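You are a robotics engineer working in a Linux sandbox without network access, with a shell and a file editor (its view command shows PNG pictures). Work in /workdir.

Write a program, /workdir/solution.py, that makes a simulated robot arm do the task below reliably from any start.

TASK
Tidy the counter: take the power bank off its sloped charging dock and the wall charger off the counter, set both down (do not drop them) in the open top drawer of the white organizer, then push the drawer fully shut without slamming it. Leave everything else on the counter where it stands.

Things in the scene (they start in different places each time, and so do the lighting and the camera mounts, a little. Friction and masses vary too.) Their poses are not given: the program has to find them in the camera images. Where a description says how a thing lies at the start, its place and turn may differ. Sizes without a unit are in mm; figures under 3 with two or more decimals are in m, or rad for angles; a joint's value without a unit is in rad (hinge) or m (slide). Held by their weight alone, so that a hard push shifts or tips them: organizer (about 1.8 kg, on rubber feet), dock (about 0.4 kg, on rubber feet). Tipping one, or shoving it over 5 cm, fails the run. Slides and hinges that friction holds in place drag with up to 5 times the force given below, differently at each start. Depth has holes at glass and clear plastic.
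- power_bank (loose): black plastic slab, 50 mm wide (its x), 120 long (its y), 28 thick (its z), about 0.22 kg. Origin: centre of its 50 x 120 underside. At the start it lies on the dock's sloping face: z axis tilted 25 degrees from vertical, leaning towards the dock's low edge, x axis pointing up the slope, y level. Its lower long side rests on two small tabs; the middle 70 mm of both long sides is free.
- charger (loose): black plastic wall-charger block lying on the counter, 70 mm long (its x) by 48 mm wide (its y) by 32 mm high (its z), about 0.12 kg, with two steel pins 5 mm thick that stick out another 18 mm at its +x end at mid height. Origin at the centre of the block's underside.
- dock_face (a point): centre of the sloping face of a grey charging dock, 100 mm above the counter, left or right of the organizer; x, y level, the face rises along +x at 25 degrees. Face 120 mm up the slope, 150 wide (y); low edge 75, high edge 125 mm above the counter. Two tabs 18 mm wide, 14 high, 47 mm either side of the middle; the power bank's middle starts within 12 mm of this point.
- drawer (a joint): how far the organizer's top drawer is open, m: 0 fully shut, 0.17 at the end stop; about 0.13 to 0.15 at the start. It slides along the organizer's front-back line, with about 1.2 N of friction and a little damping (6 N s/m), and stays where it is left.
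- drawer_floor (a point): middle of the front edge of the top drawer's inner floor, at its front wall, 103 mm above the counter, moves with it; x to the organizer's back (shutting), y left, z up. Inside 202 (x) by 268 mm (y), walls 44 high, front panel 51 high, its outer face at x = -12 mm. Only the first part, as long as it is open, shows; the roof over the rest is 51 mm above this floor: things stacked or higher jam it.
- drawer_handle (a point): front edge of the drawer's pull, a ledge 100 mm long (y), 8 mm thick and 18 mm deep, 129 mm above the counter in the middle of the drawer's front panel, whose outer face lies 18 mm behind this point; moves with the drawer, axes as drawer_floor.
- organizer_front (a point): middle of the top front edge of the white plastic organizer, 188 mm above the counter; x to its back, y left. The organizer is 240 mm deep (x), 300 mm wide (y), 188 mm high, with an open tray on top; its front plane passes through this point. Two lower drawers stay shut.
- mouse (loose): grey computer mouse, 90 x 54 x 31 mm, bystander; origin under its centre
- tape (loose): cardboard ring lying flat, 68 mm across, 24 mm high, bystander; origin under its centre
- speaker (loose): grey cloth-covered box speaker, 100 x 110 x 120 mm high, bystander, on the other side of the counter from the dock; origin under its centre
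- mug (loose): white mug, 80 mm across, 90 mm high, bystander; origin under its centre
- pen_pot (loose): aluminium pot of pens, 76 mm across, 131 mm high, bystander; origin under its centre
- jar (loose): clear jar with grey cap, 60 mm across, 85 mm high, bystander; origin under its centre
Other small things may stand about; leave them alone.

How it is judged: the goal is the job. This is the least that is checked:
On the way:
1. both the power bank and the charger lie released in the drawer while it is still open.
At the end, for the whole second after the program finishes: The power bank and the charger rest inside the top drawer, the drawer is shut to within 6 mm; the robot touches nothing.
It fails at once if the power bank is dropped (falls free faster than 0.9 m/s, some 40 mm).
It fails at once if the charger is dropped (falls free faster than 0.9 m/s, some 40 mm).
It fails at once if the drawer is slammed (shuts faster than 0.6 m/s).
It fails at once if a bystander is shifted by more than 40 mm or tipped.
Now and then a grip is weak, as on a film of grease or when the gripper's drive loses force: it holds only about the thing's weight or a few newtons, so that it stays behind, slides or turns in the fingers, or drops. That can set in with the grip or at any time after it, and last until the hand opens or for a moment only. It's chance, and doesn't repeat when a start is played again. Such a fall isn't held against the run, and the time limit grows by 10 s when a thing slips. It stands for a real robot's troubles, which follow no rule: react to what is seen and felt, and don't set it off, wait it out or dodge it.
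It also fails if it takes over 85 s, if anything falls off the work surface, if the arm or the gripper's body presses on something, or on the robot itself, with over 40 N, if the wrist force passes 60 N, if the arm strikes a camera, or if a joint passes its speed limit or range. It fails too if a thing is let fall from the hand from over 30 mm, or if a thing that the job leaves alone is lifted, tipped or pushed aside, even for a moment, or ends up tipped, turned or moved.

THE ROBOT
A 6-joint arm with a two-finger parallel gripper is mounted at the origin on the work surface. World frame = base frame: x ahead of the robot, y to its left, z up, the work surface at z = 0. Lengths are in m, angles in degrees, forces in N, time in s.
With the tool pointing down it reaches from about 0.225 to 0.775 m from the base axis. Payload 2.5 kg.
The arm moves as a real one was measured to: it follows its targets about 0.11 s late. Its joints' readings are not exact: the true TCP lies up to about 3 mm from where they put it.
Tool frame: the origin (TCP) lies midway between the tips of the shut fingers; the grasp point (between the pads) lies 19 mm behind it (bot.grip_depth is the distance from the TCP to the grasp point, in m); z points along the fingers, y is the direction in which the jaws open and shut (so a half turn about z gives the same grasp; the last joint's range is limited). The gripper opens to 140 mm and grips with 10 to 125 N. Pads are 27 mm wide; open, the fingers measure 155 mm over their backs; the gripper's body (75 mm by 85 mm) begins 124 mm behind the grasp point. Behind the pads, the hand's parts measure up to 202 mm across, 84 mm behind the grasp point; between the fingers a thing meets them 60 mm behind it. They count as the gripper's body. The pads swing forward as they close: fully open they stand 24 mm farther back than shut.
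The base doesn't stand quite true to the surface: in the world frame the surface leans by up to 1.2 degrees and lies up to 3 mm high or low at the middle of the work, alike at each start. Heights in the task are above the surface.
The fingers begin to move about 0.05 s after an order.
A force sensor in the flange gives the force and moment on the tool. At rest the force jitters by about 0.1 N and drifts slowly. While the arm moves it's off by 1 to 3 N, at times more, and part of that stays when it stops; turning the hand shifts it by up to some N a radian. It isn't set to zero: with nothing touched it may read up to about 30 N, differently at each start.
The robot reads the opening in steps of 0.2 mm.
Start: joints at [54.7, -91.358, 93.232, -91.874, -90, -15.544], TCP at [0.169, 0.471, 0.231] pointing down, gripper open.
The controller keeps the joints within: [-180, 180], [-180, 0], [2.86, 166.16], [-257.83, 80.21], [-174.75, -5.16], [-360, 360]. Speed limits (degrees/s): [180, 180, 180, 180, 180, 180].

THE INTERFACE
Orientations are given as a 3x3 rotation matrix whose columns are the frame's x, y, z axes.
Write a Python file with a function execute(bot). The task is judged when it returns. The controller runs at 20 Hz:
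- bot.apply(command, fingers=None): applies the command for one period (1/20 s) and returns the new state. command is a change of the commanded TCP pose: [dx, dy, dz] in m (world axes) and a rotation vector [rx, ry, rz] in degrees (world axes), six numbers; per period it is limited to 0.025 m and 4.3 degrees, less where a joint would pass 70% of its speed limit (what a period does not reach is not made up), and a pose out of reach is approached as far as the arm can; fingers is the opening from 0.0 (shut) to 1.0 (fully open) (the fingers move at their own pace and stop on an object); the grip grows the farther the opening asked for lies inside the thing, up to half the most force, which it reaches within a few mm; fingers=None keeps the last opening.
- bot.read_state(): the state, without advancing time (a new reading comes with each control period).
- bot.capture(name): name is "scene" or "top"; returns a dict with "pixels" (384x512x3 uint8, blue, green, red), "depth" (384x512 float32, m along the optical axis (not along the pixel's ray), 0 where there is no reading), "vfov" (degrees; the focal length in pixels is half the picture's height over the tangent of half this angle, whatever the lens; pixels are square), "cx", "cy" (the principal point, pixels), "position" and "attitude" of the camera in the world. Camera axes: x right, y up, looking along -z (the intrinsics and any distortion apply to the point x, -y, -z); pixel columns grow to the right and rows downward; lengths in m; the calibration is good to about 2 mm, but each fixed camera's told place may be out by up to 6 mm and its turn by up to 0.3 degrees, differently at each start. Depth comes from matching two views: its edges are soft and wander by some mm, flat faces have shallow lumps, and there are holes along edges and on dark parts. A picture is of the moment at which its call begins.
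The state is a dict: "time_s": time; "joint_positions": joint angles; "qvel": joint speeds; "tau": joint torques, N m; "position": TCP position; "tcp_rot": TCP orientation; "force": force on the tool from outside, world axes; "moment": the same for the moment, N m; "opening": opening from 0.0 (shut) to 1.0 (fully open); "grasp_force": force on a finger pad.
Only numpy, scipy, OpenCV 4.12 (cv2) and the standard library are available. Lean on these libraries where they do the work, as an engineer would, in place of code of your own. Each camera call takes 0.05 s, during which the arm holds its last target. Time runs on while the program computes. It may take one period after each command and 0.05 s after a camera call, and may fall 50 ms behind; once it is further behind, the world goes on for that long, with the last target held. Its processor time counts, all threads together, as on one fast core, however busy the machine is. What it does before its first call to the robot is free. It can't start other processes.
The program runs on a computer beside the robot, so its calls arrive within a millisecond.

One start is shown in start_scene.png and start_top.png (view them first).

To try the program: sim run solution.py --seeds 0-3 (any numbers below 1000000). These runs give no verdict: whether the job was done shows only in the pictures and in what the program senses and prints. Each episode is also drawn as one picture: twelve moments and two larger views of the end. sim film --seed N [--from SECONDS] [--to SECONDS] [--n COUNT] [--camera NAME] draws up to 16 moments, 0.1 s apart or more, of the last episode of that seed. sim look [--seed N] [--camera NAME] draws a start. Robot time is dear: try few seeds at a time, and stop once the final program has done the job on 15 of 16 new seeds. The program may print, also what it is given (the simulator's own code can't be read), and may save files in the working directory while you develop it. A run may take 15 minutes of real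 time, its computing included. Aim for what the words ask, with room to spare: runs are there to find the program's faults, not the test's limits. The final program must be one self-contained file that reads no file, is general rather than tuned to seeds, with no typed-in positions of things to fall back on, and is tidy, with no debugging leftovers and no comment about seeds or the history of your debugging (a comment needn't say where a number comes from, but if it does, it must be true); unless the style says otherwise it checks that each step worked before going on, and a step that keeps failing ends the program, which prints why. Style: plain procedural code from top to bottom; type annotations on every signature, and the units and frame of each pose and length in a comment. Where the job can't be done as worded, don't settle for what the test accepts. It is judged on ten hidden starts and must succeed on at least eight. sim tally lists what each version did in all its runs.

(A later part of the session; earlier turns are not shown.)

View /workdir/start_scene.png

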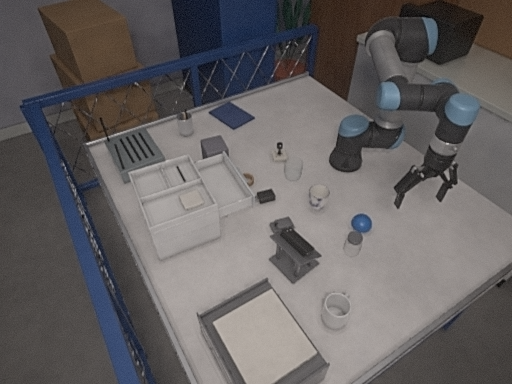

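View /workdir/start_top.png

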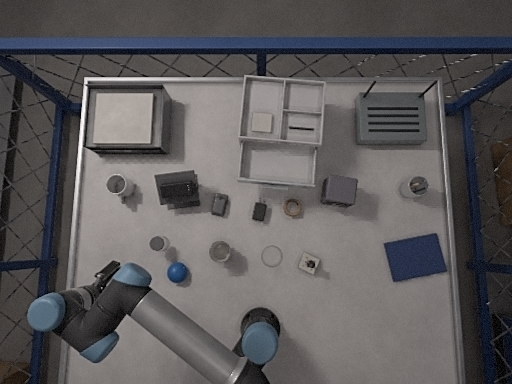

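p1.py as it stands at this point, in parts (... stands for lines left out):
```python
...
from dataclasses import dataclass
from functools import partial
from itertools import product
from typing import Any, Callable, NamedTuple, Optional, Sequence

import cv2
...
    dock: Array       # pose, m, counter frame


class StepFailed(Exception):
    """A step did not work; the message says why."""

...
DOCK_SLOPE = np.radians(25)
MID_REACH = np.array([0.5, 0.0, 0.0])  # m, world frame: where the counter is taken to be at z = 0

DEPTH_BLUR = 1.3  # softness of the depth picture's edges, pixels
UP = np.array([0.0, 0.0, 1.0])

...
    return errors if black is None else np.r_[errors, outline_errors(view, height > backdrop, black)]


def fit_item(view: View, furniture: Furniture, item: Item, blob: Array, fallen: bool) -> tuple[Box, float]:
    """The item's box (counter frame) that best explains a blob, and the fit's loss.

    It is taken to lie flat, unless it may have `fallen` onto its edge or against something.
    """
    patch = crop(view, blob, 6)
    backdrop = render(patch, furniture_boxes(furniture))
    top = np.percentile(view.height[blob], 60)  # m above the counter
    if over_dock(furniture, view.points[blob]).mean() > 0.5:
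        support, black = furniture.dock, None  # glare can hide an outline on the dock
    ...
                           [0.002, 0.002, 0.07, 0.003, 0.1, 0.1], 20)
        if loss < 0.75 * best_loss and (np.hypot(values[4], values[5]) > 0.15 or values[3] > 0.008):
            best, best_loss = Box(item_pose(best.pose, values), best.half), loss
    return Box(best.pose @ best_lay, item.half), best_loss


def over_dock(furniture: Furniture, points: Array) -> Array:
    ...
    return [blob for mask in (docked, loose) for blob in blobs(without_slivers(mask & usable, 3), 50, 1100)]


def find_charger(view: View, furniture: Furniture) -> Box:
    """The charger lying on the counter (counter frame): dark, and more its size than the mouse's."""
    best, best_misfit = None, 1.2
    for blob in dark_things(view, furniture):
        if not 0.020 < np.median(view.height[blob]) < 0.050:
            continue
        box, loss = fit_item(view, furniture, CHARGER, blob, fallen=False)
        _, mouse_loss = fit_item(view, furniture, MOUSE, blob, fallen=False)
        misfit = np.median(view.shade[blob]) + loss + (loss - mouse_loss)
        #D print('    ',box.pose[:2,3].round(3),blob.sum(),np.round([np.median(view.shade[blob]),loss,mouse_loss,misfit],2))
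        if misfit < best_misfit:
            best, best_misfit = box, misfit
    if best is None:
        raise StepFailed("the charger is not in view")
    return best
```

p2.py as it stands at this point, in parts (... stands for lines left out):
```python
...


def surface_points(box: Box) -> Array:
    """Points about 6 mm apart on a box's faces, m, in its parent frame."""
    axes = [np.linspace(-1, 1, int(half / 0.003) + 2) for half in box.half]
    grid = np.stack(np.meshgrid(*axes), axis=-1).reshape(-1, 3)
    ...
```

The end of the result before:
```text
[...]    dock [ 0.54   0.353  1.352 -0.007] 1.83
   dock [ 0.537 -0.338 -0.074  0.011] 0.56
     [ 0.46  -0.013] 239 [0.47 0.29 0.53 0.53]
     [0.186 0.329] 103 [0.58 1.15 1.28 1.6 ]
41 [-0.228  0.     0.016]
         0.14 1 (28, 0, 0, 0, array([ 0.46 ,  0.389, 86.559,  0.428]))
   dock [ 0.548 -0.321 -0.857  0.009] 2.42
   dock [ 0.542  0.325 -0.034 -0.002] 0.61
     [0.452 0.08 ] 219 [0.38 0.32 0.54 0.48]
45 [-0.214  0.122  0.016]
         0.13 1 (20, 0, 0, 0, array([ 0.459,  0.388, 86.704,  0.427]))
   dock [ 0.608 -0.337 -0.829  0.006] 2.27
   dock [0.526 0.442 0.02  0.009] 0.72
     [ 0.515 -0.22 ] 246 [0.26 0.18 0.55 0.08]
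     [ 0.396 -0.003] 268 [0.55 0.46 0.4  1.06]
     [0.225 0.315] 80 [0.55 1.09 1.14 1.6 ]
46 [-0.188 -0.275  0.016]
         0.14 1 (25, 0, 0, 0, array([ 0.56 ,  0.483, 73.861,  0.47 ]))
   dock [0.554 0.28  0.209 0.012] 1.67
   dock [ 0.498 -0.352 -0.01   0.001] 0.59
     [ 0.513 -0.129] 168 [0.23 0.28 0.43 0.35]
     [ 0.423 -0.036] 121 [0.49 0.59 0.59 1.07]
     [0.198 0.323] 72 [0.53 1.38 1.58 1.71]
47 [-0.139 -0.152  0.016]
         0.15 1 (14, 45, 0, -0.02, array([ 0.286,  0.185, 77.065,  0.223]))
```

```bash
cd /workdir; python3 - <<'E'
s=open('p1.py').read()
s=s.replace('''def fit_item(view: View, furniture: Furniture, item: Item, blob: Array, fallen: bool) -> tuple[Box, float]:
    """The item's box (counter frame) that best explains a blob, and the fit's loss.
''','''def fit_item(view: View, furniture: Furniture, item: Item, blob: Array, fallen: bool) -> tuple[Box, float, float]:
    """The item's box (counter frame) that best explains a blob, the fit's loss, and their overlap (0 to 1).
''')
s=s.replace('''    top = np.percentile(view.height[blob], 60)''','''    furniture_edges = ndimage.morphological_gradient(backdrop, 5) > 0.020
    patch = patch._replace(height=np.where(furniture_edges, np.nan, patch.height))
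    top = np.percentile(view.height[blob], 60)''')
s=s.replace('''    return Box(best.pose @ best_lay, item.half), best_loss
''','''    areas = np.count_nonzero(render(patch, [best]) > backdrop), np.count_nonzero(blob)
    return Box(best.pose @ best_lay, item.half), best_loss, min(areas) / max(areas)
''').replace("and their overlap (0 to 1)","and their areas' ratio (up to 1)")
s=s[:s.index('def find_charger')]
s=s.replace('''class StepFailed''','''@dataclass
class Arm:
    bot: Any
    counter: Array  # counter frame in the world, as the top camera tells it, m
    frame: Array    # counter frame in the world, as the joint readings tell it, m
    target: Array   # commanded tool pose, m, counter frame
    gap: float      # commanded distance between the pads, m
    state: dict     # the latest reading
    held: Optional[float] = None  # width of the thing in the jaws, m


class Route(NamedTuple):
    """Tool poses (m, counter frame) into a tight spot: straight down to `near`, along the fingers to `goal`."""
    above: Array
    near: Array
    goal: Array


class StepFailed''')
s=s.replace('''DEPTH_BLUR =''','''# The hand, m.
MAX_GAP = 0.140
PAD_HALF_WIDTH = 0.0135
PAD_THICKNESS = 0.0075
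LINK = 0.100  # length of the links on which the pads swing

# Planning, m.
TRAVEL_HEIGHT = 0.235     # of the TCP above the counter
TIP_CLEARANCE = 0.007     # of the fingertips over what a thing lies on
RELEASE_ROOM = 0.012      # how much wider than a thing the jaws open to let it go
AMPLE_CLEARANCE = 0.016
LEAST_CLEARANCE = 0.004

PERIOD = 0.05     # s
TOUCH = 5.0       # N; more than the force reading wanders in slow moves
ATTEMPTS = 4
DEPTH_BLUR =''')
s+='''def find_charger(view: View, furniture: Furniture) -> Box:
    """The charger lying on the counter (counter frame): dark, and more its size than the mouse's."""
    best, best_misfit = None, 0.45
    for blob in dark_things(view, furniture):
        if not 0.020 < np.median(view.height[blob]) < 0.050:
            continue
        box, loss, area_ratio = fit_item(view, furniture, CHARGER, blob, fallen=False)
        if loss > 0.9 or area_ratio < 0.6:
            continue
        mouse_loss = fit_item(view, furniture, MOUSE, blob, fallen=False)[1]
        misfit = np.median(view.shade[blob]) + loss - mouse_loss
        print('    charger?',box.pose[:2,3].round(3),np.round([area_ratio,np.median(view.shade[blob]),loss,mouse_loss,misfit],2)) #D
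        if misfit < best_misfit:
            best, best_misfit = box, misfit
    if best is None:
        raise StepFailed("the charger is not in view")
    return best


def find_again(view: View, first: View, furniture: Furniture, item: Item, last: Box, other: Box) -> Box:
    """The item's box (counter frame) after it was handled.

    It is either near where it was `last` seen or where the `first` view showed nothing like it,
    and it is not the `other` item.
    """
    new = np.abs(view.height - first.height) > 0.010
    other_top = ndimage.maximum_filter(render(view, [other]), 5)  # m above the counter
    is_other = (other_top > 0) & ~(view.height > other_top + 0.012)
    view = view._replace(shade=np.where(is_other, np.float32(1), view.shade),
                         points=np.where(is_other[..., None], np.nan, view.points))
    best, best_misfit = None, 1.8
    for blob in dark_things(view, furniture):
        stayed = np.linalg.norm(view.points[blob].mean(axis=0) - last.pose[:3, 3]) < 0.045
        if stayed or new[blob].mean() > 0.4:
            box, loss, area_ratio = fit_item(view, furniture, item, blob, fallen=True)
            misfit = loss - 1.5 * np.log(area_ratio + 1e-6)
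            print('    again?',item.name,local(furniture.organizer,box.pose[:3,3]).round(3),box.pose[2,:3].round(2),np.round([area_ratio,loss,misfit],2)) #D
            if misfit < best_misfit:
                best, best_misfit = box, misfit
    if best is None:
        raise StepFailed(f"the {item.name} is no longer in view")
    return best


def finger_errors(view: View, tool: Array, black: float, offset: Array) -> Array:
    """Errors of the shut fingers at a tool pose moved by an x, y offset (m, counter frame)."""
    pose = shift(*offset, 0) @ tool
    fingers = [span(pose, (-PAD_HALF_WIDTH, -PAD_THICKNESS, -0.038), (PAD_HALF_WIDTH, PAD_THICKNESS, 0)),
               span(pose, (-PAD_HALF_WIDTH, -0.013, -0.150), (PAD_HALF_WIDTH, 0.013, -0.038))]
    return outline_errors(view, render(view, fingers) > 0, black)


'''
open('p1.py','w').write(s)
E
cat > p2.py <<'E'
# ---------------------------------------------------------------- planning

def tip_setback(gap: float) -> float:
    """How far the fingertips stand behind the TCP (m) with the pads `gap` m apart."""
    return LINK - np.sqrt(LINK ** 2 - (gap / 2 - 0.005) ** 2)


def hand_boxes(gap: float) -> list[Box]:
    """The hand's outline in the tool frame with the pads `gap` m apart."""
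    tips = tip_setback(gap)
    outline = [  # half sizes along x and y, and how far behind the TCP the part begins, m
        (PAD_HALF_WIDTH, gap / 2 + PAD_THICKNESS, tips),  # pads
        (PAD_HALF_WIDTH, gap / 2 + 0.013, tips + 0.037),  # fingers
        (0.017, gap / 2 + 0.032, tips + 0.072),           # links
        (0.019, 0.066, 0.140),                            # knuckles
        (0.040, 0.040, 0.198),                            # body and wrist
    ]
    return [span(np.eye(4), (-x, -y, -0.400), (x, y, -back)) for x, y, back in outline]


def item_boxes(item: Item, pose: Array) -> list[Box]:
    """An item's block at a pose (m, any frame) and room for its pins, at either end as they hardly show."""
    pins = [Box(pose, np.array([item.half[0] + item.pins, 0.013, 0.003]))] if item.pins else []
    return [Box(pose, item.half)] + pins


def surface_points(box: Box) -> Array:
    """Points about 6 mm apart on a box's faces, m, in its parent frame."""
    axes = [np.linspace(-1, 1, int(half / 0.003) + 2) for half in box.half]
    grid = np.stack(np.meshgrid(*axes), axis=-1).reshape(-1, 3)
    return transform(box.pose, grid[np.abs(grid).max(axis=1) == 1] * box.half)


def obstacle_points(view: View, furniture: Furniture, target: Box, others: list[Box]) -> Array:
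    """Points (m, counter frame) on everything but the target, the counter and the drawer's floor."""
    solids = organizer_boxes(furniture.organizer, furniture.opening)
    points = np.vstack([surface_points(box) for box in solids])
    x, y, z = local(furniture.organizer, points).T  # m, organizer frame
    in_drawer = (x > 0.001 - furniture.opening) & (np.abs(y) < DRAWER_HALF_WIDTH - 0.001) & (z > FLOOR - 0.001)
    modelled = ndimage.maximum_filter(render(view, solids + [target]) > 0, 7) | arm_pixels(view)
    seen = view.points[(view.height > 0.010) & ~modelled]
    clear = without_slivers(np.isnan(view.height) & ~modelled, 3)  # glass: assume it is as tall as a tumbler
    glass = [view.eye + view.rays[:, clear].T * (view.eye[2] - height) for height in (0.02, 0.05, 0.08, 0.11)]
    return np.vstack([points[~(in_drawer & (z < ROOF))], seen, *glass, *map(surface_points, others)])


def points_near(points: Array, centre: Array, radius: float) -> Array:
    """The points within a level distance (m) of a centre, all in the counter frame."""
    return points[np.linalg.norm(points[:, :2] - centre[:2], axis=1) < radius]


def clearance(tool: Array, boxes: list[Box], points: Array) -> float:
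    """Least distance (m) from boxes in the tool frame to points; tool pose and points in the counter frame."""
    least = 1.0
    for box in boxes:
        pose = tool @ box.pose
        outside = np.abs(pose[:3, :3].T @ points.T - (pose[:3, 3] @ pose[:3, :3])[:, None]) - box.half[:, None]
        least = (np.maximum(outside, 0) ** 2).sum(axis=0).min(initial=least)
    return float(np.sqrt(least))


def make_route(goal: Array, standoff: float) -> Route:
    """The route to a tool pose (counter frame) whose last `standoff` m run along the fingers."""
    near = goal @ shift(0, 0, -standoff)
    return Route(shift(0, 0, max(TRAVEL_HEIGHT - near[2, 3], 0)) @ near, near, goal)


def route_clearance(route: Route, boxes: list[Box], points: Array, needed: float) -> float:
    """Least clearance (m) of tool-frame boxes on the way out from the goal; gives up below `needed`."""
    least = AMPLE_CLEARANCE
    for start, end in ((route.goal, route.near), (route.near, route.above)):
        stretch = end[:3, 3] - start[:3, 3]
        for share in np.linspace(0, 1, int(np.linalg.norm(stretch) / 0.018) + 2)[1:]:
            least = min(least, clearance(shift(*share * stretch) @ start, boxes, points))
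            if least <= needed:
                return least
    return least


def within_reach(tool: Array) -> bool:
    """Whether the arm takes a tool pose (m, counter frame) without stretching out or folding onto itself."""
    wrist = transform(tool, np.array([0, 0, -0.344]))  # where the last two axes cross
    radius = np.hypot(wrist[0], wrist[1])
    if radius < 0.19 or -tool[2, 2] < np.cos(np.radians(50)):
        return False
    heading = np.arctan2(wrist[1], wrist[0]) - np.arcsin(0.134 / radius)
    shoulder = turn(0, 0, heading) @ shift(0, 0.134, 0.163)  # x, z span the plane the wrist moves in
    last_link = np.cross(tool[:3, 2], shoulder[:3, 1])
    forearm_end = wrist - 0.100 * last_link / np.linalg.norm(last_link)
    return bool(0.17 < np.linalg.norm(forearm_end - shoulder[:3, 3]) < 0.79)


def upright(box: Box) -> Box:
    """The same box with its axes renamed so that z points most nearly up and x is the longer of the rest."""
    up = int(np.argmax(np.abs(box.pose[2, :3])))
    along, across = sorted(set(range(3)) - {up})
    pose = box.pose.copy()
    pose[:3, 0], pose[:3, 2] = box.pose[:3, along], box.pose[:3, up] * np.sign(box.pose[2, up])
    pose[:3, 1] = np.cross(pose[:3, 2], pose[:3, 0])
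    return Box(pose, box.half[[along, across, up]])


def plan_grasp(item: Item, box: Box, obstacles: Array) -> tuple[Optional[Route], float, float]:
    """The best way to pinch an item across its width: route (if any), gap on the way in (m), clearance (m).

    Upright and central is preferred; the hand leans or moves along the item to get clear of things.
    """
    block = upright(box)
    underside = block.pose @ shift(0, 0, -block.half[2])
    points = points_near(obstacles, box.pose[:3, 3], 0.20)
    points = points[local(underside, points)[:, 2] > 0.012]
    on_end = 2 * block.half[2] > ROOF - FLOOR  # then it has to be tipped over on the way
    leans = np.radians([-45, 45] if on_end else np.arange(-45, 46, 7.5))
    options = [(0.008 * abs(lean) + 0.15 * abs(offset) + 0.25 * (0.026 - room) + 0.005 * standoff,
                lean, offset, room, standoff)
               for lean, offset, room, standoff
               in product(leans, (0, -0.01, 0.01, -0.02, 0.02), (0.026, 0.016), (0.04, 0.08, 0.12))
               if abs(offset) < block.half[0] - 0.012]
    best, best_score = (None, 0.0, 0.0), -np.inf
    for penalty, lean, offset, room, standoff in sorted(options):
        needed = max(best_score + penalty, LEAST_CLEARANCE)
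        if needed >= AMPLE_CLEARANCE:
            break
        gap = 2 * block.half[1] + room
        tips = max(TIP_CLEARANCE + PAD_HALF_WIDTH * abs(np.sin(lean)), 2 * block.half[2] - 0.030)  # m over the underside
        pinch = tips + 0.011 * np.cos(lean)
        goal = (underside @ shift(offset, 0, pinch) @ DOWNWARD @ turn(0, lean, 0)
                @ shift(0, 0, 0.011 + tip_setback(2 * block.half[1])))
        route, hand = make_route(goal, standoff), hand_boxes(gap)
        free = clearance(goal, hand, points)
        if free > needed and all(map(within_reach, route)):
            load = item_boxes(item, np.linalg.inv(goal) @ box.pose)
            free = min(free, route_clearance(route, hand, points, needed))
            # The item may start out against something; it only must not be drawn into anything else.
            apart = np.any(np.abs(local(block.pose, points))[:, :2] > block.half[:2], axis=1)
            beside = apart & (local(underside, points)[:, 2] < 0.060) if lean == 0 else np.zeros(len(points), bool)
            free = min(free, route_clearance(route, load, points[~beside], needed))
            if free > needed:
                best, best_score = (route, gap, free), free - penalty
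                dbg=np.round([np.degrees(lean),offset*1e3,room*1e3,standoff*1e3,free*1e3]) #D
    if best[0] is not None: print('    grasp lean,offset,room,standoff,free',dbg) #D
    return best


def plan_placement(item: Item, grip: Array, gap: float, tool: Array,
                   spots: list[tuple[float, Array]], points: Array) -> Optional[Route]:
    """The best route, if any, on which to lay an item held at the pose `grip` (tool frame).

    `gap` (m) is how far the jaws will open and `tool` the pose they come from. Each spot is a penalty
    (m of clearance) and a pose on the support; poses and obstacle points are in the counter frame.
    """
    options = []
    for lay, flip, yaw in product((FLAT, ON_EDGE), (0, np.pi), np.radians(np.arange(0, 360, 30))):
        lying = turn(0, 0, yaw) @ turn(flip, 0, 0) @ lay
        hold = shift(0, 0, np.abs(lying[2, :3]) @ item.half) @ lying @ np.linalg.inv(grip)  # tool over a spot
        if hold[2, 2] < -0.6:
            swing = np.linalg.norm(rotation_between(tool, spots[0][1] @ hold))
            options += [(penalty + 0.001 * swing + 0.002 * abs(np.sin(2 * yaw)), spot @ hold) for penalty, spot in spots]
    boxes = item_boxes(item, grip) + hand_boxes(gap)
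    best, best_score = None, -np.inf
    for penalty, goal in sorted(options, key=itemgetter(0)):
        needed = max(best_score + penalty, LEAST_CLEARANCE)
        if needed >= AMPLE_CLEARANCE:
            break
        if any(clearance(goal, [box], points) <= needed for box in boxes):
            continue
        route = make_route(goal, 0.075)
        free = min(clearance(goal, boxes, points), route_clearance(route, boxes, points, needed))
        if free > needed and all(map(within_reach, route)):
            best, best_score = route, free - penalty
            dbg=free #D
    if best is not None: print('    place free',round(dbg*1e3,1)) #D
    return best


def drawer_spots(furniture: Furniture) -> list[tuple[float, Array]]:
    """Poses on the drawer's open floor (counter frame), with penalties (m) that leave half of it free."""
    return [(0.3 * max(0.060 - abs(y), 0) + 0.01 * abs(x + furniture.opening / 2), furniture.organizer @ shift(x, y, FLOOR))
            for x in np.arange(0.040 - furniture.opening, -0.020, 0.004) for y in np.linspace(-0.09, 0.09, 19)]


def lies_in_drawer(furniture: Furniture, box: Box) -> bool:
    """Whether a box (counter frame) rests on the drawer's floor, low enough to pass under the roof."""
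    x, y, z = local(furniture.organizer, corners(box)).T  # m, organizer frame
    return bool(x.min() > -furniture.opening - 0.006 and np.abs(y).max() < DRAWER_HALF_WIDTH + 0.006
                and abs(z.min() - FLOOR) < 0.012 and z.max() < ROOF)


# ---------------------------------------------------------------- moving

def tool_pose(arm: Arm) -> Array:
    """The measured tool pose, m, counter frame."""
    pose = shift(*arm.state["position"])
    pose[:3, :3] = arm.state["tcp_rot"]
    return np.linalg.inv(arm.frame) @ pose


def step(arm: Arm, target: Array) -> None:
    """Command a tool pose (m, counter frame) for one period, and notice a thing leaving the jaws."""
    old, new = arm.frame @ arm.target, arm.frame @ target
    command = np.r_[new[:3, 3] - old[:3, 3], np.degrees(rotation_between(old, new))]
    arm.state = arm.bot.apply(command, arm.gap / MAX_GAP)
    arm.target = target
    if arm.held is not None and arm.state["opening"] * MAX_GAP < arm.held - 0.007:
        arm.held = None
        raise StepFailed("it slipped out of the fingers")


def wait(arm: Arm, seconds: float) -> None:
    """Hold the commanded pose."""
    for _ in range(round(seconds / PERIOD)):
        step(arm, arm.target)


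def move(arm: Arm, goal: Array, speed: float, force_limit: float = np.inf) -> Optional[Array]:
    """Move straight to a tool pose (m, counter frame) at up to `speed` m/s.

    If the force changes by over `force_limit` N, stop there and return the change of force
    and moment (N, N m, world axes); otherwise return None.
    """
    start, before = arm.target, np.r_[arm.state["force"], arm.state["moment"]]
    stretch, swing = goal[:3, 3] - start[:3, 3], rotation_between(start, goal)
    cruise = max(np.linalg.norm(stretch) / speed, np.linalg.norm(swing) / np.radians(70))  # s
    ramp = max(min(speed, np.sqrt(np.linalg.norm(stretch))), min(np.linalg.norm(swing), 0.3))  # s, for 1 m/s^2
    pace = np.convolve(np.ones(int(cruise / PERIOD) + 1), np.ones(int(ramp / PERIOD) + 1))
    lag = np.ones(3 if np.isfinite(force_limit) else 0)  # keep watching until the arm has caught up
    for share in np.r_[np.cumsum(pace) / pace.sum(), lag]:
        pose = turn(*share * swing) @ start
        pose[:3, 3] = start[:3, 3] + share * stretch
        step(arm, pose)
        change = np.r_[arm.state["force"], arm.state["moment"]] - before
        if np.linalg.norm(change[:3]) > force_limit:
            step(arm, tool_pose(arm))
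            return change
    return None


def travel(arm: Arm, goal: Array) -> None:
    """Go to a tool pose (m, counter frame) through the free space above the things and settle there."""
    for _ in range(ATTEMPTS):
        move(arm, goal, 0.45 if arm.held is None else 0.30)
        wait(arm, 0.25)
        reached = tool_pose(arm)
        if np.linalg.norm(reached[:3, 3] - goal[:3, 3]) < 0.001 and np.linalg.norm(rotation_between(reached, goal)) < 0.01:
            return
        print('    travel off',(reached[:3, 3] - goal[:3, 3]).round(4),rotation_between(reached, goal).round(3)) #D
        wait(arm, 0.25)
        arm.target = tool_pose(arm)  # the controller drops whatever a period could not reach
    raise StepFailed("the arm does not reach its target")


def set_gap(arm: Arm, gap: float, speed: float) -> None:
    """Move the pads to `gap` m apart at `speed` m/s."""
    for arm.gap in np.linspace(arm.gap, gap, int(abs(gap - arm.gap) / speed / PERIOD) + 2)[1:]:
        step(arm, arm.target)
    wait(arm, 0.1)


def handier(arm: Arm, tool: Array) -> Array:
    """No turn or a half turn about the tool's z, whichever reaches a pose (counter frame) more easily."""
    twist = rotation_between(arm.target, tool) @ tool[:3, 2]
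    other = twist - np.copysign(np.pi, twist)
    wound = np.radians(arm.state["joint_positions"][5])
    keep = abs(twist) + 0.5 * abs(wound + twist) <= abs(other) + 0.5 * abs(wound + other)
    return turn(0, 0, 0 if keep else np.pi)


def rise(arm: Arm) -> None:
    """Go straight up to the travel height."""
    if arm.target[2, 3] < TRAVEL_HEIGHT - 0.001:
        move(arm, shift(0, 0, TRAVEL_HEIGHT - arm.target[2, 3]) @ arm.target, 0.25)


def look_from_aside(arm: Arm, lookout: Array) -> View:
    """Take the hand to the lookout pose (m, counter frame), out of the camera's way, and look."""
    rise(arm)
    travel(arm, lookout @ handier(arm, lookout))
    return look(arm.bot, arm.counter)


# ---------------------------------------------------------------- the job

def align_with_camera(arm: Arm, view: View, furniture: Furniture) -> None:
    """Show the shut fingers to the top camera against the white drawer and cancel the offset between the two."""
    backdrop = transform(furniture.organizer, np.array([-furniture.opening / 2, 0, FLOOR]))
    spot = backdrop + (view.eye - backdrop) * (TRAVEL_HEIGHT - FLOOR) / (view.eye[2] - FLOOR)
    arm.gap = 0.0
    for heading in np.radians([-30, -10, -50]):
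        tool = shift(*spot) @ turn(0, 0, heading) @ turn(np.radians(42), 0, 0) @ DOWNWARD
        travel(arm, tool @ handier(arm, tool))
        view = look(arm.bot, arm.counter, 2)
        miss = view.eye[:2, None, None] + view.rays[:2] * (view.eye[2] - spot[2]) - spot[:2, None, None]
        patch = crop(view, np.hypot(*miss) < 0.028, 0)
        errors = partial(finger_errors, patch, tool_pose(arm), float(np.percentile(patch.shade, 10)))
        offset, loss = min((fit(errors, start, [0.002, 0.002]) for start in product((-0.007, 0.007), repeat=2)),
                           key=itemgetter(1))
        print('    align',(offset*1e3).round(1),round(loss,2)) #D
        if loss < 0.5 and np.linalg.norm(offset) < 0.022:
            arm.frame = arm.frame @ shift(*-offset, 0)
            arm.target = shift(*offset, 0) @ arm.target
            return
    raise StepFailed("the camera does not see the fingers where the arm holds them")


def close_jaws(arm: Arm, width: float) -> None:
    """Close on a thing `width` m wide, giving way sideways so as not to shove what it lies on."""
    before = arm.state["force"]
    for _ in range(int((arm.gap - width) / 0.002) + 9):
        arm.gap = max(arm.gap - 0.002, width - 0.012)
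        push = (arm.state["force"] - before) @ arm.state["tcp_rot"][:, 1]  # N along the jaws
        excess = push - np.clip(push, -1.0, 1.0)
        step(arm, arm.target @ shift(0, np.clip(0.0002 * excess, -0.0007, 0.0007), 0))
    gap = arm.state["opening"] * MAX_GAP
    print('    closed',round(arm.state['time_s'],1),round(gap*1e3,1),round(arm.state['grasp_force'],1),(arm.state['force']-before).round(1),(local(tool_pose(arm),arm.target[:3,3])*1e3).round(1)) #D
    if abs(gap - width) > 0.006:
        raise StepFailed(f"the jaws closed to {gap * 1000:.0f} mm instead of {width * 1000:.0f} mm")
    if arm.state["grasp_force"] < 15:
        raise StepFailed("the grip is weak")
    arm.held = gap


def pick(arm: Arm, route: Route, gap: float, width: float) -> Array:
    """Pick up a thing `width` m wide, going in with the pads `gap` m apart; returns the gripping pose."""
    arm.gap = gap
    travel(arm, route.above)
    try:
        if move(arm, route.near, 0.20, 3 * TOUCH) is not None:
            raise StepFailed("the hand met something on the way down")
        if move(arm, route.goal, 0.04, TOUCH) is not None:
            print('    touched',local(route.goal, arm.target[:3, 3]).round(4)) #D
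            move(arm, arm.target @ shift(0, 0, -0.006), 0.04)
            if local(route.goal, arm.target[:3, 3])[2] < -0.014:
                raise StepFailed("the fingers landed on something")
        close_jaws(arm, width)
    except StepFailed:
        set_gap(arm, gap, 0.08)
        if arm.target[2, 3] < route.near[2, 3]:
            move(arm, route.near, 0.10)
        raise
    gripped = tool_pose(arm)
    move(arm, route.near, 0.08)
    move(arm, route.above, 0.20)
    return gripped


def lower_until_touch(arm: Arm, goal: Array) -> Array:
    """Advance along the fingers towards a tool pose (counter frame) until contact; returns force and moment."""
    for short_by, speed in ((0.012, 0.045), (-0.015, 0.012)):  # m, m/s
        if local(goal, arm.target[:3, 3])[2] < -short_by:
            contact = move(arm, goal @ shift(0, 0, -short_by), speed, TOUCH)
            if contact is not None:
                return contact
    raise StepFailed("nothing was felt where it should have touched down")


def set_down(arm: Arm, route: Route) -> None:
    """Carry the held thing along a route, lower it until it touches, let go and back out."""
    travel(arm, route.above)
    move(arm, route.near, 0.12, 2 * TOUCH)
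    contact = lower_until_touch(arm, route.goal)
    print('    touchdown',round(arm.state['time_s'],1),(local(route.goal,arm.target[:3,3])*1e3).round(1),(contact.reshape(2,3)@arm.state['tcp_rot']).round(2).ravel(),arm.state['grasp_force']) #D
    width, arm.held = arm.held, None
    arm.gap = width - 0.004
    set_gap(arm, width + RELEASE_ROOM, 0.035)
    move(arm, route.near, 0.15)
    rise(arm)


def stow(arm: Arm, view: View, furniture: Furniture, item: Item, box: Box, others: list[Box]) -> None:
    """One try at moving an item from its box (counter frame) onto the drawer's floor."""
    obstacles = obstacle_points(view, furniture, box, others)
    route, gap, _ = plan_grasp(item, box, obstacles)
    if route is None:
        raise StepFailed("there is no room for the hand around it")
    flip = handier(arm, route.goal)
    route = Route(*(pose @ flip for pose in route))
    width = 2 * upright(box).half[1]
    middle = transform(furniture.organizer, np.array([-0.120, 0, 0]))
    points = points_near(obstacles[obstacles[:, 2] > FLOOR + 0.005], middle, 0.21)
    placement = plan_placement(item, np.linalg.inv(route.goal) @ box.pose, width + RELEASE_ROOM, route.goal,
                               drawer_spots(furniture), points)
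    if placement is None:
        raise StepFailed("there is no room for it in the drawer")
    print('    planned',item.name,arm.bot.read_state()['time_s'],local(furniture.organizer,(placement.goal@np.linalg.inv(route.goal) @ box.pose)[:3,3]).round(3)) #D
    pick(arm, route, gap, width)
    set_down(arm, placement)


def push_drawer(arm: Arm, furniture: Furniture) -> None:
    """Push the drawer by its pull with shut fingers until it stops."""
    closed = furniture.organizer @ shift(-HANDLE_REACH - PAD_HALF_WIDTH, 0, HANDLE - 0.014) @ DOWNWARD
    closed = closed @ handier(arm, closed)
    inward = furniture.organizer[:3, 0]
    start = shift(*-(furniture.opening + 0.015) * inward) @ closed
    arm.gap = 0.0
    travel(arm, make_route(start, 0).above)
    if move(arm, start, 0.12, 2 * TOUCH) is not None:
        raise StepFailed("the fingers met something in front of the drawer")
    a=move(arm, shift(*-0.010 * inward) @ closed, 0.06, 14)
    b=move(arm, shift(*0.012 * inward) @ closed, 0.010, 6)
    print('    pushed',arm.state['time_s'],a,b,(arm.target[:3,3]-closed[:3,3])@inward) #D
    move(arm, shift(*-0.025 * inward) @ arm.target, 0.10)


def execute(bot: Any) -> None:
    counter = find_counter(bot)
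    first = view = look(bot, counter)
    furniture, bank = find_furniture(view)
    boxes = {POWER_BANK.name: bank, CHARGER.name: find_charger(view, furniture)}
    arm = Arm(bot, counter, counter, np.eye(4), MAX_GAP, bot.read_state())
    arm.target = lookout = tool_pose(arm)
    align_with_camera(arm, view, furniture)
    for item, other in ((POWER_BANK, CHARGER), (CHARGER, POWER_BANK)):
        for _ in range(ATTEMPTS):
            try:
                stow(arm, view, furniture, item, boxes[item.name], item_boxes(other, boxes[other.name].pose))
            except StepFailed as e:
                print(arm.state['time_s'],e)
            view = look_from_aside(arm, lookout)
            o,op=find_organizer(view);print('    organizer',((o-furniture.organizer)[:2,3]*1e3).round(1),round(op,4),round(furniture.opening,4))
            boxes[item.name] = find_again(view, first, furniture, item, boxes[item.name], boxes[other.name])
            if lies_in_drawer(furniture, boxes[item.name]):
                break
    push_drawer(arm, furniture)
    view = look_from_aside(arm, lookout)
    o,op=find_organizer(view);print('    organizer',((o-furniture.organizer)[:2,3]*1e3).round(1),round(op,4))
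E
cat p1.py p2.py | sed 's/^from typing/from operator import itemgetter\nfrom typing/; /#D print/d' > dev.py
cat > tail.py <<'E'

_execute=execute
def execute(bot):
    import pickle,time
    L=[];C=[];n=time.time_ns()%10**10;print('LOG',n)
    class W:
        def apply(s,c,f=None):
            r=bot.apply(c,f);L.append((c,f,r));return r
        def read_state(s): return bot.read_state()
        def capture(s,k):
            r=bot.capture(k);C.append(r);return r
    try: _execute(W())
    finally: pickle.dump((L,C),open(f'/workdir/data/l{n}.pkl','wb'))
E
cat > run.sh <<'E'
cat dev.py ${2:-tail.py} > trial.py; sim run trial.py --seeds $1 | awk '/^seed/{s=$2;sub(":","",s)} /LOG/{system("mv data/l"$2".pkl data/log"s".pkl");next} {print}'
E
bash run.sh 0
```

```text
seed 0: ran (47.21 s, 1.01 s of it while the program computed)
  peaks (forces smoothed over 0.04 s; joint_speed as a share of its limit): {'wrist_N': 14.59, 'joint_speed': 0.7}
  printed:
        charger? [ 0.4   -0.095] [0.86 0.55 0.46 0.37 0.64]
        charger? [0.399 0.189] [0.93 0.4  0.22 0.54 0.08]
        align [ 4.7 -1.1] 0.4
        grasp lean,offset,room,standoff,free [ 0.  0. 26. 40. 16.]
        place free 14.0
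        planned power bank 3.375 [-0.077  0.06   0.117]
        travel off [ 0.0055 -0.0334 -0.0014] [-0.017  0.019 -0.108]
        closed 8.8 47.6 61.2 [-3.3 -1.5  8.9] [0.1 0.9 0.6]
        touchdown 14.9 [-0.   0.1 -1.2] [ 0.37  2.15 -7.73 -0.75  0.05  0.03] 63.091535568237305
        organizer [-0.1  0.2] 0.1403 0.141
        again? power bank [-0.076  0.061  0.117] [0. 0. 1.] [0.92 0.26 0.39]
        grasp lean,offset,room,standoff,free [ 0.  0. 26. 40. 16.]
        place free 16.0
        planned charger 18.9667 [-0.069 -0.07   0.119]
        closed 24.4 46.0 61.3 [-1.4 -0.3  7.4] [-0.3  0.2  0.4]
        touchdown 31.1 [-0.   0.  -1.3] [-2.6  -0.46 -9.66  0.1  -0.94  0.04] 62.9872190952301
        organizer [0.2 0.4] 0.1403 0.141
        again? charger [-0.068 -0.068  0.119] [0. 0. 1.] [0.92 0.2  0.33]
        pushed 42.4583 None [-7.57313205e+00  7.92791305e-01  4.33532414e+00  3.53498851e-01
      2.53005960e+00  2.59375141e-03] 0.0020353405631548666
        organizer [-1.2  0.4] -0.0007
seed 0 drawn, picture: /workdir/pics/film_29_0.png
1 run
```

View /workdir/pics/film_29_0.png

```bash
cd /workdir; cat > lg.py <<'E'
import pickle,sys,numpy as np
np.set_printoptions(suppress=True,linewidth=200)
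L,C=pickle.load(open(f'data/log{sys.argv[1]}.pkl','rb'))
for a in sys.argv[2:]:
    t0,t1,k=map(float,a.split(':'));S=[l for l in L if t0<=l[2]['time_s']<=t1];f0=S[0][2];print('--')
    for c,f,r in S[::int(k)]: print('%.2f'%r['time_s'],(r['position']*1e3).round(1),'gap %.1f %.1f gf %.1f'%(f*140,r['opening']*140,r['grasp_force']),(r['force']-f0['force']).round(1),(r['moment']-f0['moment']).round(2))
E
python3 lg.py 0 7.6:9.6:1 14.5:15.6:1 23.7:25:1 38.4:43:2
```

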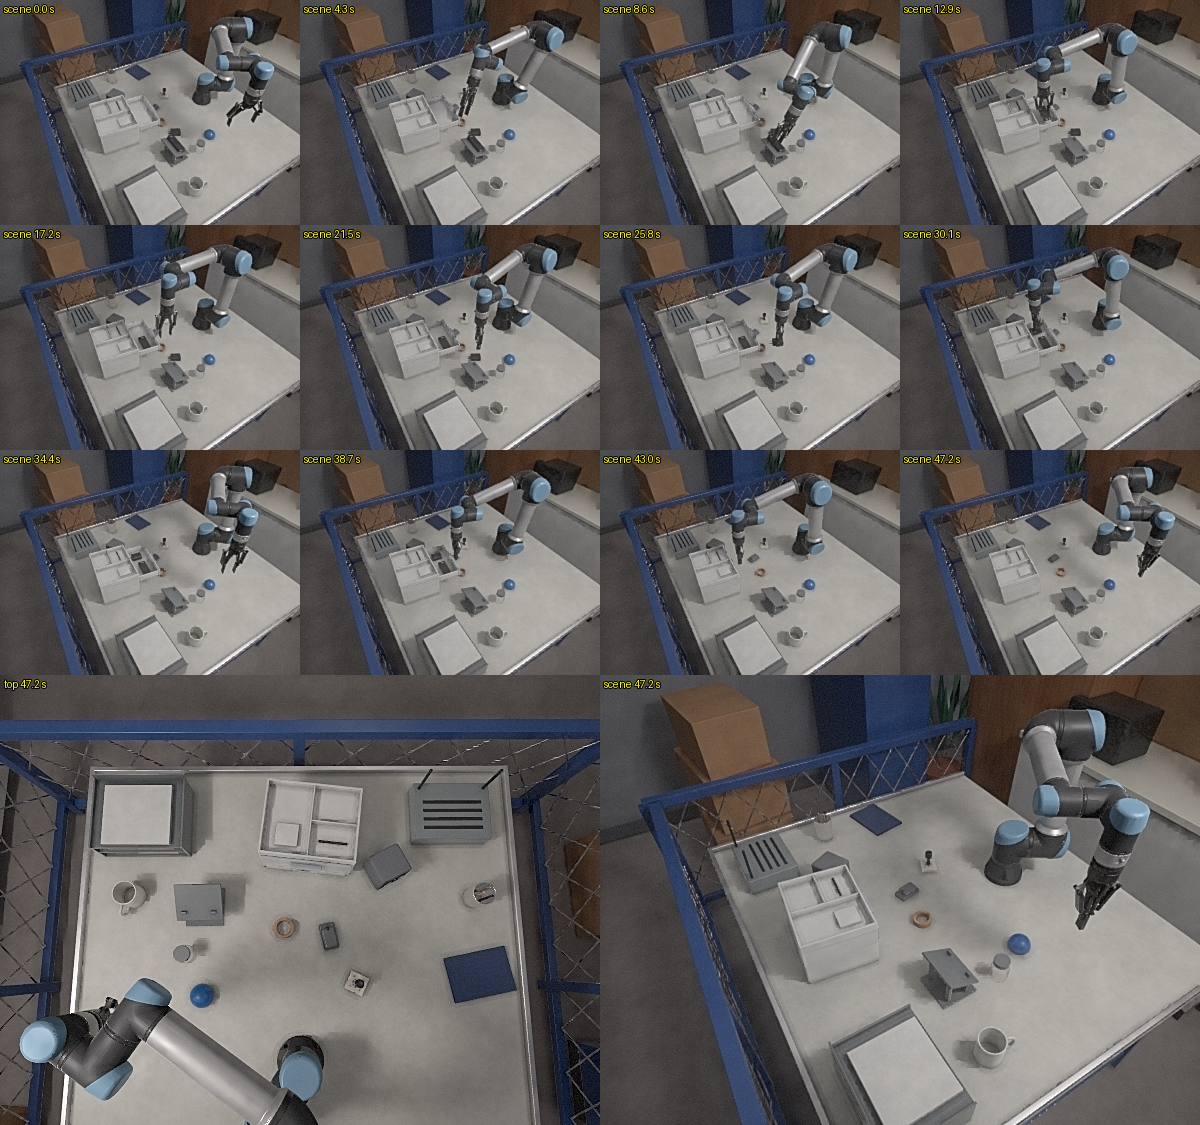

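```text
--
7.62 [498.2 320.8 106. ] gap 76.0 76.0 gf 0.0 [0. 0. 0.] [0. 0. 0.]
7.67 [498.9 320.8 104.3] gap 76.0 76.0 gf 0.0 [-0.2 -0.1  0.4] [ 0.   -0.    0.01]
7.72 [499.4 320.7 103.1] gap 76.0 76.0 gf 0.0 [-0.1 -0.2 -0.1] [-0.01  0.01  0.  ]
7.78 [499.6 320.7 102.6] gap 76.0 76.0 gf 0.0 [0.3 0.2 0.4] [-0.    0.    0.02]
7.83 [499.8 320.7 102.4] gap 74.0 76.0 gf 0.0 [ 0.1 -0.1  0.4] [-0.  0. -0.]
7.88 [499.8 320.8 102.3] gap 72.0 74.0 gf 0.0 [0.3 0.1 0.3] [ 0. -0.  0.]
7.92 [499.8 320.8 102.3] gap 70.0 72.0 gf 0.0 [ 0.3 -0.   0.8] [ 0.   -0.01  0.01]
7.97 [499.9 320.8 102.3] gap 68.0 70.1 gf 0.0 [ 0.1 -0.2  0.6] [-0.   -0.01  0.  ]
8.03 [499.9 320.8 102.3] gap 66.0 68.1 gf 0.0 [ 0.3 -0.4  0.8] [-0.01 -0.    0.  ]
8.07 [499.9 320.8 102.3] gap 64.0 66.1 gf 0.0 [0.6 0.2 0.7] [-0.   -0.01  0.01]
8.12 [499.9 320.8 102.3] gap 62.0 64.1 gf 0.0 [ 0.2 -0.   0.7] [-0.01 -0.01  0.  ]
8.18 [499.9 320.8 102.3] gap 60.0 62.1 gf 0.0 [0.5 0.1 0.7] [ 0.   -0.01  0.  ]
8.22 [499.9 320.8 102.3] gap 58.0 60.1 gf 0.0 [ 0.4 -0.3  0.9] [-0.   -0.    0.01]
8.28 [499.9 320.8 102.4] gap 56.0 58.1 gf 0.0 [0.5 0.  0.6] [-0. -0. -0.]
8.32 [499.9 320.8 102.3] gap 54.0 56.1 gf 0.0 [ 0.3 -0.5  0.7] [ 0.   -0.01 -0.  ]
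8.38 [499.9 320.8 102.3] gap 52.0 54.1 gf 0.0 [ 0.5 -0.   0.2] [-0.   -0.02 -0.  ]
8.43 [500.  320.8 102.5] gap 50.0 52.1 gf 0.7 [ 1.9 -0.1  0.9] [ 0.02 -0.49  0.04]
8.47 [500.4 320.8 102.9] gap 48.0 50.1 gf 2.1 [ 3.1 -0.7  3.5] [-0.11 -1.15 -0.01]
8.53 [500.4 320.8 103.1] gap 46.0 49.0 gf 27.0 [-1.6 -1.7  7.1] [-0.57 -0.41  0.01]
8.57 [500.5 320.9 103.3] gap 44.0 48.0 gf 53.4 [-6.9 -2.8 11.3] [-0.92  0.76 -0.19]
8.62 [500.6 320.9 103.4] gap 42.0 47.6 gf 61.5 [-7.6 -2.9 11.4] [-0.86  0.94 -0.22]
8.68 [500.6 320.9 103.4] gap 40.0 47.6 gf 61.4 [-6.7 -2.4 10.5] [-0.75  0.68 -0.2 ]
8.72 [500.6 320.9 103.4] gap 38.0 47.6 gf 61.3 [-5.  -2.1 10.2] [-0.69  0.35 -0.15]
8.78 [500.5 320.9 103.4] gap 38.0 47.6 gf 61.2 [-3.1 -1.7  9.5] [-0.54 -0.   -0.08]
8.82 [500.5 320.9 103.4] gap 38.0 47.6 gf 61.2 [-3.  -1.4  9.3] [-0.47 -0.16 -0.04]
8.88 [500.4 320.9 103.4] gap 38.0 47.6 gf 61.3 [-0.5 -0.8  6.3] [-0.26 -0.59  0.06]
8.93 [500.  320.8 103.6] gap 38.0 47.6 gf 62.0 [ 2.8  0.  -0.9] [ 0.08 -0.57  0.1 ]
8.97 [498.8 320.7 104.7] gap 38.0 47.6 gf 62.0 [ 2.1 -1.6 -1.8] [-0.02 -0.27 -0.03]
9.03 [497.5 320.6 107.2] gap 38.0 47.6 gf 62.0 [ 1.2 -1.2 -1.6] [-0.03 -0.23 -0.02]
9.07 [496.1 320.7 110.2] gap 38.0 47.6 gf 62.0 [ 1.1 -1.2 -1.3] [-0.02 -0.14 -0.03]
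9.12 [494.5 320.7 113.4] gap 38.0 47.6 gf 62.1 [ 1.2 -0.3 -0.9] [ 0.   -0.09 -0.02]
9.18 [493.  320.7 116.6] gap 38.0 47.6 gf 62.1 [ 0.2 -0.4 -0.9] [-0.01  0.26 -0.  ]
9.22 [491.3 320.7 119.8] gap 38.0 47.6 gf 62.1 [-0.7 -0.9 -1.7] [-0.02  0.31 -0.02]
9.28 [489.7 320.7 123. ] gap 38.0 47.6 gf 62.1 [-0.  -0.2 -0.7] [-0.01  0.29 -0.  ]
9.32 [488.1 320.7 126.3] gap 38.0 47.6 gf 62.1 [ 0.3 -0.1 -1.6] [-0.    0.29 -0.01]
9.38 [486.6 320.7 129.6] gap 38.0 47.6 gf 62.1 [ 0.3 -0.4 -1.8] [-0.01  0.3  -0.01]
9.43 [485.  320.8 132.8] gap 38.0 47.6 gf 62.1 [-0.9 -0.8 -1.1] [-0.02  0.33 -0.03]
9.47 [483.8 320.8 135.6] gap 38.0 47.6 gf 62.1 [ 0.3 -1.1 -1.3] [-0.03  0.32 -0.02]
9.53 [483.  320.8 137.9] gap 38.0 47.6 gf 62.1 [ 0.2 -0.6 -2.3] [-0.02  0.35 -0.02]
9.57 [482.5 320.8 140.5] gap 38.0 47.6 gf 62.1 [-0.5 -0.5 -2.5] [-0.01  0.39 -0.01]
--
14.53 [559.2  51.6 113.5] gap 38.0 47.6 gf 62.1 [0. 0. 0.] [0. 0. 0.]
14.57 [559.2  51.6 112.9] gap 38.0 47.6 gf 62.1 [ 0.1 -0.2 -0.3] [-0.    0.01  0.  ]
14.62 [559.2  51.6 112.3] gap 38.0 47.6 gf 62.1 [ 0.1 -0.5 -1. ] [-0. -0. -0.]
14.68 [559.2  51.5 111.7] gap 38.0 47.6 gf 62.1 [ 0.4  0.3 -1.1] [ 0.02 -0.01  0.  ]
14.72 [559.2  51.5 111.1] gap 38.0 47.6 gf 62.1 [-0.   0.  -0.8] [ 0.01  0.   -0.  ]
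14.78 [559.3  51.5 110.5] gap 38.0 47.6 gf 62.1 [ 0.5  0.3 -0.8] [ 0.02 -0.    0.01]
14.82 [559.3  51.5 109.9] gap 38.0 47.6 gf 62.1 [ 0.3  0.3 -0.5] [ 0.01 -0.01  0.  ]
14.88 [559.3  51.5 109.4] gap 38.0 47.6 gf 62.9 [-2.3  0.7  7.5] [ 0.07  0.74 -0.03]
14.93 [559.6  51.5 109.3] gap 38.0 47.6 gf 63.1 [-1.9  0.7 10. ] [ 0.06  0.65 -0.03]
14.97 [559.6  51.5 109.4] gap 45.2 47.6 gf 62.6 [-0.   0.6  4.6] [-0.04  0.03 -0.02]
15.03 [559.5  51.5 109.5] gap 46.8 47.6 gf 62.4 [0.8 0.2 2.3] [-0.07 -0.26  0.04]
15.07 [559.5  51.5 109.5] gap 48.4 47.6 gf 62.3 [1.  0.1 2. ] [-0.09 -0.3   0.05]
15.12 [559.4  51.5 109.4] gap 50.0 48.6 gf 33.9 [0.2 0.3 0.8] [-0.07 -0.14  0.03]
15.18 [559.2  51.6 109.3] gap 51.6 50.0 gf 3.4 [-0.   0.  -0.2] [-0. -0.  0.]
15.22 [559.3  51.5 109.3] gap 53.2 51.6 gf 0.0 [-0.1  0.   2. ] [-0.01  0.    0.  ]
15.28 [559.3  51.5 109.4] gap 54.8 53.1 gf 0.0 [ 0.2 -0.2  1.6] [-0.  0. -0.]
15.32 [559.3  51.5 109.4] gap 56.4 54.8 gf 0.0 [ 0.1 -0.1  1.6] [-0. -0. -0.]
15.38 [559.3  51.5 109.4] gap 58.0 56.4 gf 0.0 [ 0.1 -0.1  1.5] [-0.  0.  0.]
15.43 [559.3  51.6 109.4] gap 59.6 57.9 gf 0.0 [ 0.2 -0.2  1.8] [-0.  0. -0.]
15.47 [559.3  51.5 109.4] gap 59.6 59.6 gf 0.0 [ 0.  -0.2  1.3] [-0.01  0.01 -0.01]
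15.53 [559.3  51.5 109.4] gap 59.6 59.6 gf 0.0 [-0.2 -0.2  1.4] [-0.01  0.   -0.01]
15.57 [559.3  51.6 109.4] gap 59.6 59.6 gf 0.0 [ 0.  -0.4  1.5] [-0.01 -0.    0.  ]
--
23.72 [394.1 189.7   2.8] gap 60.0 62.1 gf 0.0 [0. 0. 0.] [0. 0. 0.]
23.77 [394.1 189.7   2.8] gap 58.0 60.1 gf 0.0 [ 0.1 -0.4 -0.1] [-0.    0.01 -0.01]
23.82 [394.1 189.7   2.8] gap 56.0 58.1 gf 0.0 [-0.1 -0.3 -0.2] [ 0. -0. -0.]
23.87 [394.1 189.7   2.8] gap 54.0 56.1 gf 0.0 [-0.1 -0.  -0. ] [-0.01  0.   -0.01]
23.92 [394.1 189.7   2.8] gap 52.0 54.1 gf 0.2 [-0.1 -0.7  0.3] [-0.15  0.1  -0.01]
23.97 [394.1 189.7   2.8] gap 50.0 52.1 gf 0.0 [ 0.   0.  -0.3] [0.01 0.01 0.  ]
24.02 [394.1 189.7   2.8] gap 48.0 50.1 gf 0.2 [-0.3 -0.5 -0.1] [-0.16  0.08 -0.01]
24.07 [394.1 189.7   2.9] gap 46.0 48.1 gf 0.4 [0.2 0.1 0. ] [ 0.03 -0.05 -0.  ]
24.12 [394.3 189.8   3. ] gap 44.0 47.0 gf 28.2 [-0.   0.   3.2] [-0.03  0.12 -0.01]
24.17 [394.5 189.8   3.2] gap 42.0 46.1 gf 56.2 [-1.1 -0.3  6.9] [-0.12  0.52 -0.03]
24.22 [394.5 189.8   3.2] gap 40.0 46.0 gf 61.3 [-1.  -0.3  7.9] [-0.13  0.57 -0.03]
24.27 [394.5 189.8   3.2] gap 38.0 46.0 gf 61.3 [-1.3 -0.4  7.6] [-0.13  0.57 -0.03]
24.32 [394.5 189.8   3.2] gap 36.0 46.0 gf 61.3 [-1.1 -0.3  7.3] [-0.12  0.56 -0.02]
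24.37 [394.5 189.8   3.2] gap 36.0 46.0 gf 61.3 [-1.1 -0.1  7.4] [-0.12  0.57 -0.03]
24.42 [394.5 189.8   3.2] gap 36.0 46.0 gf 61.3 [-1.1 -0.4  7.4] [-0.12  0.55 -0.02]
24.47 [394.4 189.8   3.3] gap 36.0 45.8 gf 61.5 [ 0.9 -0.2  2.5] [ 0.02 -0.13 -0.02]
24.52 [394.  189.7   3.7] gap 36.0 45.8 gf 61.8 [-0.1 -0.4 -2.4] [-0.01  0.03 -0.  ]
24.57 [393.8 189.7   5.4] gap 36.0 45.8 gf 61.8 [ 0.5  0.4 -1.8] [0.02 0.01 0.  ]
24.62 [393.8 189.8   8.3] gap 36.0 45.8 gf 61.8 [ 0.5  0.2 -1.8] [ 0.   -0.01 -0.01]
24.67 [393.9 189.8  11.6] gap 36.0 45.8 gf 61.8 [-0.7  0.  -1.8] [-0.01  0.02  0.01]
24.72 [393.9 189.8  15.2] gap 36.0 45.8 gf 61.8 [-1.  -0.7 -2. ] [-0.01  0.02 -0.  ]
24.77 [393.9 189.8  18.8] gap 36.0 45.8 gf 61.8 [-0.4 -0.4 -2. ] [ 0.    0.01 -0.  ]
24.82 [393.8 189.9  22.4] gap 36.0 45.8 gf 61.8 [-0.1 -0.5 -2.1] [-0.01  0.   -0.01]
24.87 [393.8 189.9  26. ] gap 36.0 45.8 gf 61.8 [-0.2 -0.4 -2. ] [-0.01  0.02  0.  ]
24.92 [393.8 189.9  29.7] gap 36.0 45.8 gf 61.8 [ 0.1 -0.5 -1.7] [-0.01  0.01 -0.01]
24.97 [393.8 189.9  33.3] gap 36.0 45.8 gf 61.8 [ 0.1 -0.4 -1.5] [-0.02  0.   -0.01]
--
38.41 [430.5   6.7 114.5] gap 0.0 0.0 gf 0.0 [0. 0. 0.] [0. 0. 0.]
38.51 [432.7   6.4 114.3] gap 0.0 0.0 gf 0.0 [-1.   0.2 -0.2] [ 0.    0.04 -0.  ]
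38.61 [437.8   5.8 114.4] gap 0.0 0.0 gf 0.0 [-1.2  0.3 -0.9] [-0.02  0.01 -0.  ]
38.71 [443.6   5.1 114.4] gap 0.0 0.0 gf 0.0 [-0.1  0.3 -0.3] [-0.02 -0.03  0.  ]
38.81 [449.2   4.4 114.4] gap 0.0 0.0 gf 1.5 [-3.4  0.5  1.7] [0.13 0.89 0.01]
38.91 [455.2   3.7 114.5] gap 0.0 0.0 gf 1.5 [-3.   0.9  1.5] [0.2  0.89 0.01]
39.01 [461.1   3.  114.6] gap 0.0 0.0 gf 1.5 [-3.5  1.   2.2] [0.27 0.9  0.02]
39.11 [467.    2.3 114.7] gap 0.0 0.0 gf 1.5 [-3.9  2.5  1.4] [0.35 0.9  0.03]
39.21 [472.9   1.6 114.7] gap 0.0 0.0 gf 1.5 [-4.   1.4  1.7] [0.36 0.9  0.02]
39.31 [478.8   0.9 114.8] gap 0.0 0.0 gf 1.5 [-3.3  1.5  1.7] [0.41 0.88 0.02]
39.41 [484.8   0.3 114.9] gap 0.0 0.0 gf 1.5 [-3.   1.4  2. ] [0.46 0.86 0.02]
39.51 [490.7  -0.4 114.9] gap 0.0 0.0 gf 1.5 [-3.9  2.4  1.6] [0.56 0.88 0.04]
39.61 [496.6  -1.1 115. ] gap 0.0 0.0 gf 1.5 [-3.2  3.   2.8] [0.61 0.87 0.04]
39.71 [502.5  -1.8 115.1] gap 0.0 0.0 gf 1.5 [-2.5  2.   1.8] [0.63 0.83 0.03]
39.81 [508.4  -2.5 115.1] gap 0.0 0.0 gf 1.5 [-3.8  2.   1.9] [0.69 0.84 0.04]
39.91 [514.3  -3.2 115.2] gap 0.0 0.0 gf 1.5 [-3.3  2.3  2.8] [0.74 0.85 0.05]
40.01 [520.3  -3.9 115.3] gap 0.0 0.0 gf 1.5 [-3.1  2.6  1.6] [0.79 0.82 0.04]
40.11 [526.2  -4.6 115.3] gap 0.0 0.0 gf 1.5 [-3.7  2.5  1.9] [0.82 0.83 0.04]
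40.21 [532.1  -5.3 115.4] gap 0.0 0.0 gf 1.5 [-2.9  2.8  2.2] [0.87 0.82 0.05]
40.31 [538.   -6.  115.5] gap 0.0 0.0 gf 1.5 [-3.5  3.5  1.6] [0.91 0.84 0.06]
40.41 [543.9  -6.7 115.5] gap 0.0 0.0 gf 1.5 [-3.8  3.6  2.2] [0.93 0.83 0.05]
40.51 [549.8  -7.4 115.6] gap 0.0 0.0 gf 1.5 [-3.6  2.7  2. ] [0.92 0.84 0.06]
40.61 [555.8  -8.1 115.6] gap 0.0 0.0 gf 1.5 [-2.8  3.5  1.2] [0.93 0.8  0.05]
40.71 [561.7  -8.8 115.7] gap 0.0 0.0 gf 1.5 [-3.7  2.7  2. ] [0.97 0.83 0.06]
40.81 [567.6  -9.5 115.8] gap 0.0 0.0 gf 1.5 [-3.1  3.7  1.5] [1.   0.83 0.06]
40.91 [572.9 -10.1 115.8] gap 0.0 0.0 gf 1.3 [-2.7  2.4  1.2] [0.79 0.65 0.05]
41.01 [574.9 -10.5 115.8] gap 0.0 0.0 gf 1.3 [-3.1  2.4  1.9] [0.67 0.69 0.04]
41.11 [575.4 -10.5 115.8] gap 0.0 0.0 gf 1.3 [-3.1  2.3  1.5] [0.66 0.78 0.04]
41.21 [576.2 -10.6 115.8] gap 0.0 0.0 gf 1.3 [-2.8  2.1  1. ] [0.66 0.75 0.03]
41.31 [577.2 -10.7 115.8] gap 0.0 0.0 gf 1.3 [-2.5  2.2  1.2] [0.66 0.74 0.04]
41.41 [578.1 -10.8 115.8] gap 0.0 0.0 gf 1.3 [-2.7  2.7  1.3] [0.7  0.74 0.03]
41.51 [579.1 -11.  115.8] gap 0.0 0.0 gf 1.3 [-3.2  3.   0.8] [0.7  0.76 0.04]
41.61 [580.1 -11.1 115.9] gap 0.0 0.0 gf 1.3 [-2.7  2.9  1.2] [0.71 0.75 0.04]
41.71 [581.  -11.2 115.9] gap 0.0 0.0 gf 1.3 [-3.2  2.7  0.8] [0.72 0.76 0.04]
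41.81 [582.  -11.3 115.9] gap 0.0 0.0 gf 1.3 [-3.2  2.8  0.8] [0.72 0.75 0.04]
41.91 [583.  -11.4 115.9] gap 0.0 0.0 gf 1.3 [-2.8  2.6  1.2] [0.72 0.74 0.04]
42.01 [584.  -11.5 115.9] gap 0.0 0.0 gf 1.3 [-2.8  2.3  1.2] [0.72 0.76 0.04]
42.11 [584.9 -11.6 115.9] gap 0.0 0.0 gf 1.3 [-2.9  2.3  1.1] [0.72 0.75 0.04]
42.21 [585.9 -11.8 115.9] gap 0.0 0.0 gf 1.3 [-2.2  2.9  0.8] [0.74 0.74 0.05]
42.31 [586.9 -11.9 116. ] gap 0.0 0.0 gf 1.3 [-2.7  2.2  1.1] [0.74 0.74 0.04]
42.41 [587.4 -11.9 115.9] gap 0.0 0.0 gf 5.3 [-10.7   3.2   6.2] [1.03 3.22 0.05]
42.51 [587.3 -11.8 115.9] gap 0.0 0.0 gf 3.9 [-7.8  1.8  4.8] [0.67 2.36 0.03]
42.61 [585.5 -11.7 115.9] gap 0.0 0.0 gf 0.0 [ 0.5 -0.1 -0.3] [-0.04 -0.13 -0.01]
42.71 [579.2 -11.  115.8] gap 0.0 0.0 gf 0.0 [ 0.4 -0.  -0.1] [-0.02 -0.07 -0.  ]
42.81 [571.3 -10.  115.7] gap 0.0 0.0 gf 0.0 [ 0.   1.2 -0.3] [ 0.02  0.02 -0.  ]
42.91 [565.1  -9.2 115.8] gap 0.0 0.0 gf 0.0 [-0.6  0.6 -1.7] [-0.01  0.06 -0.  ]
```

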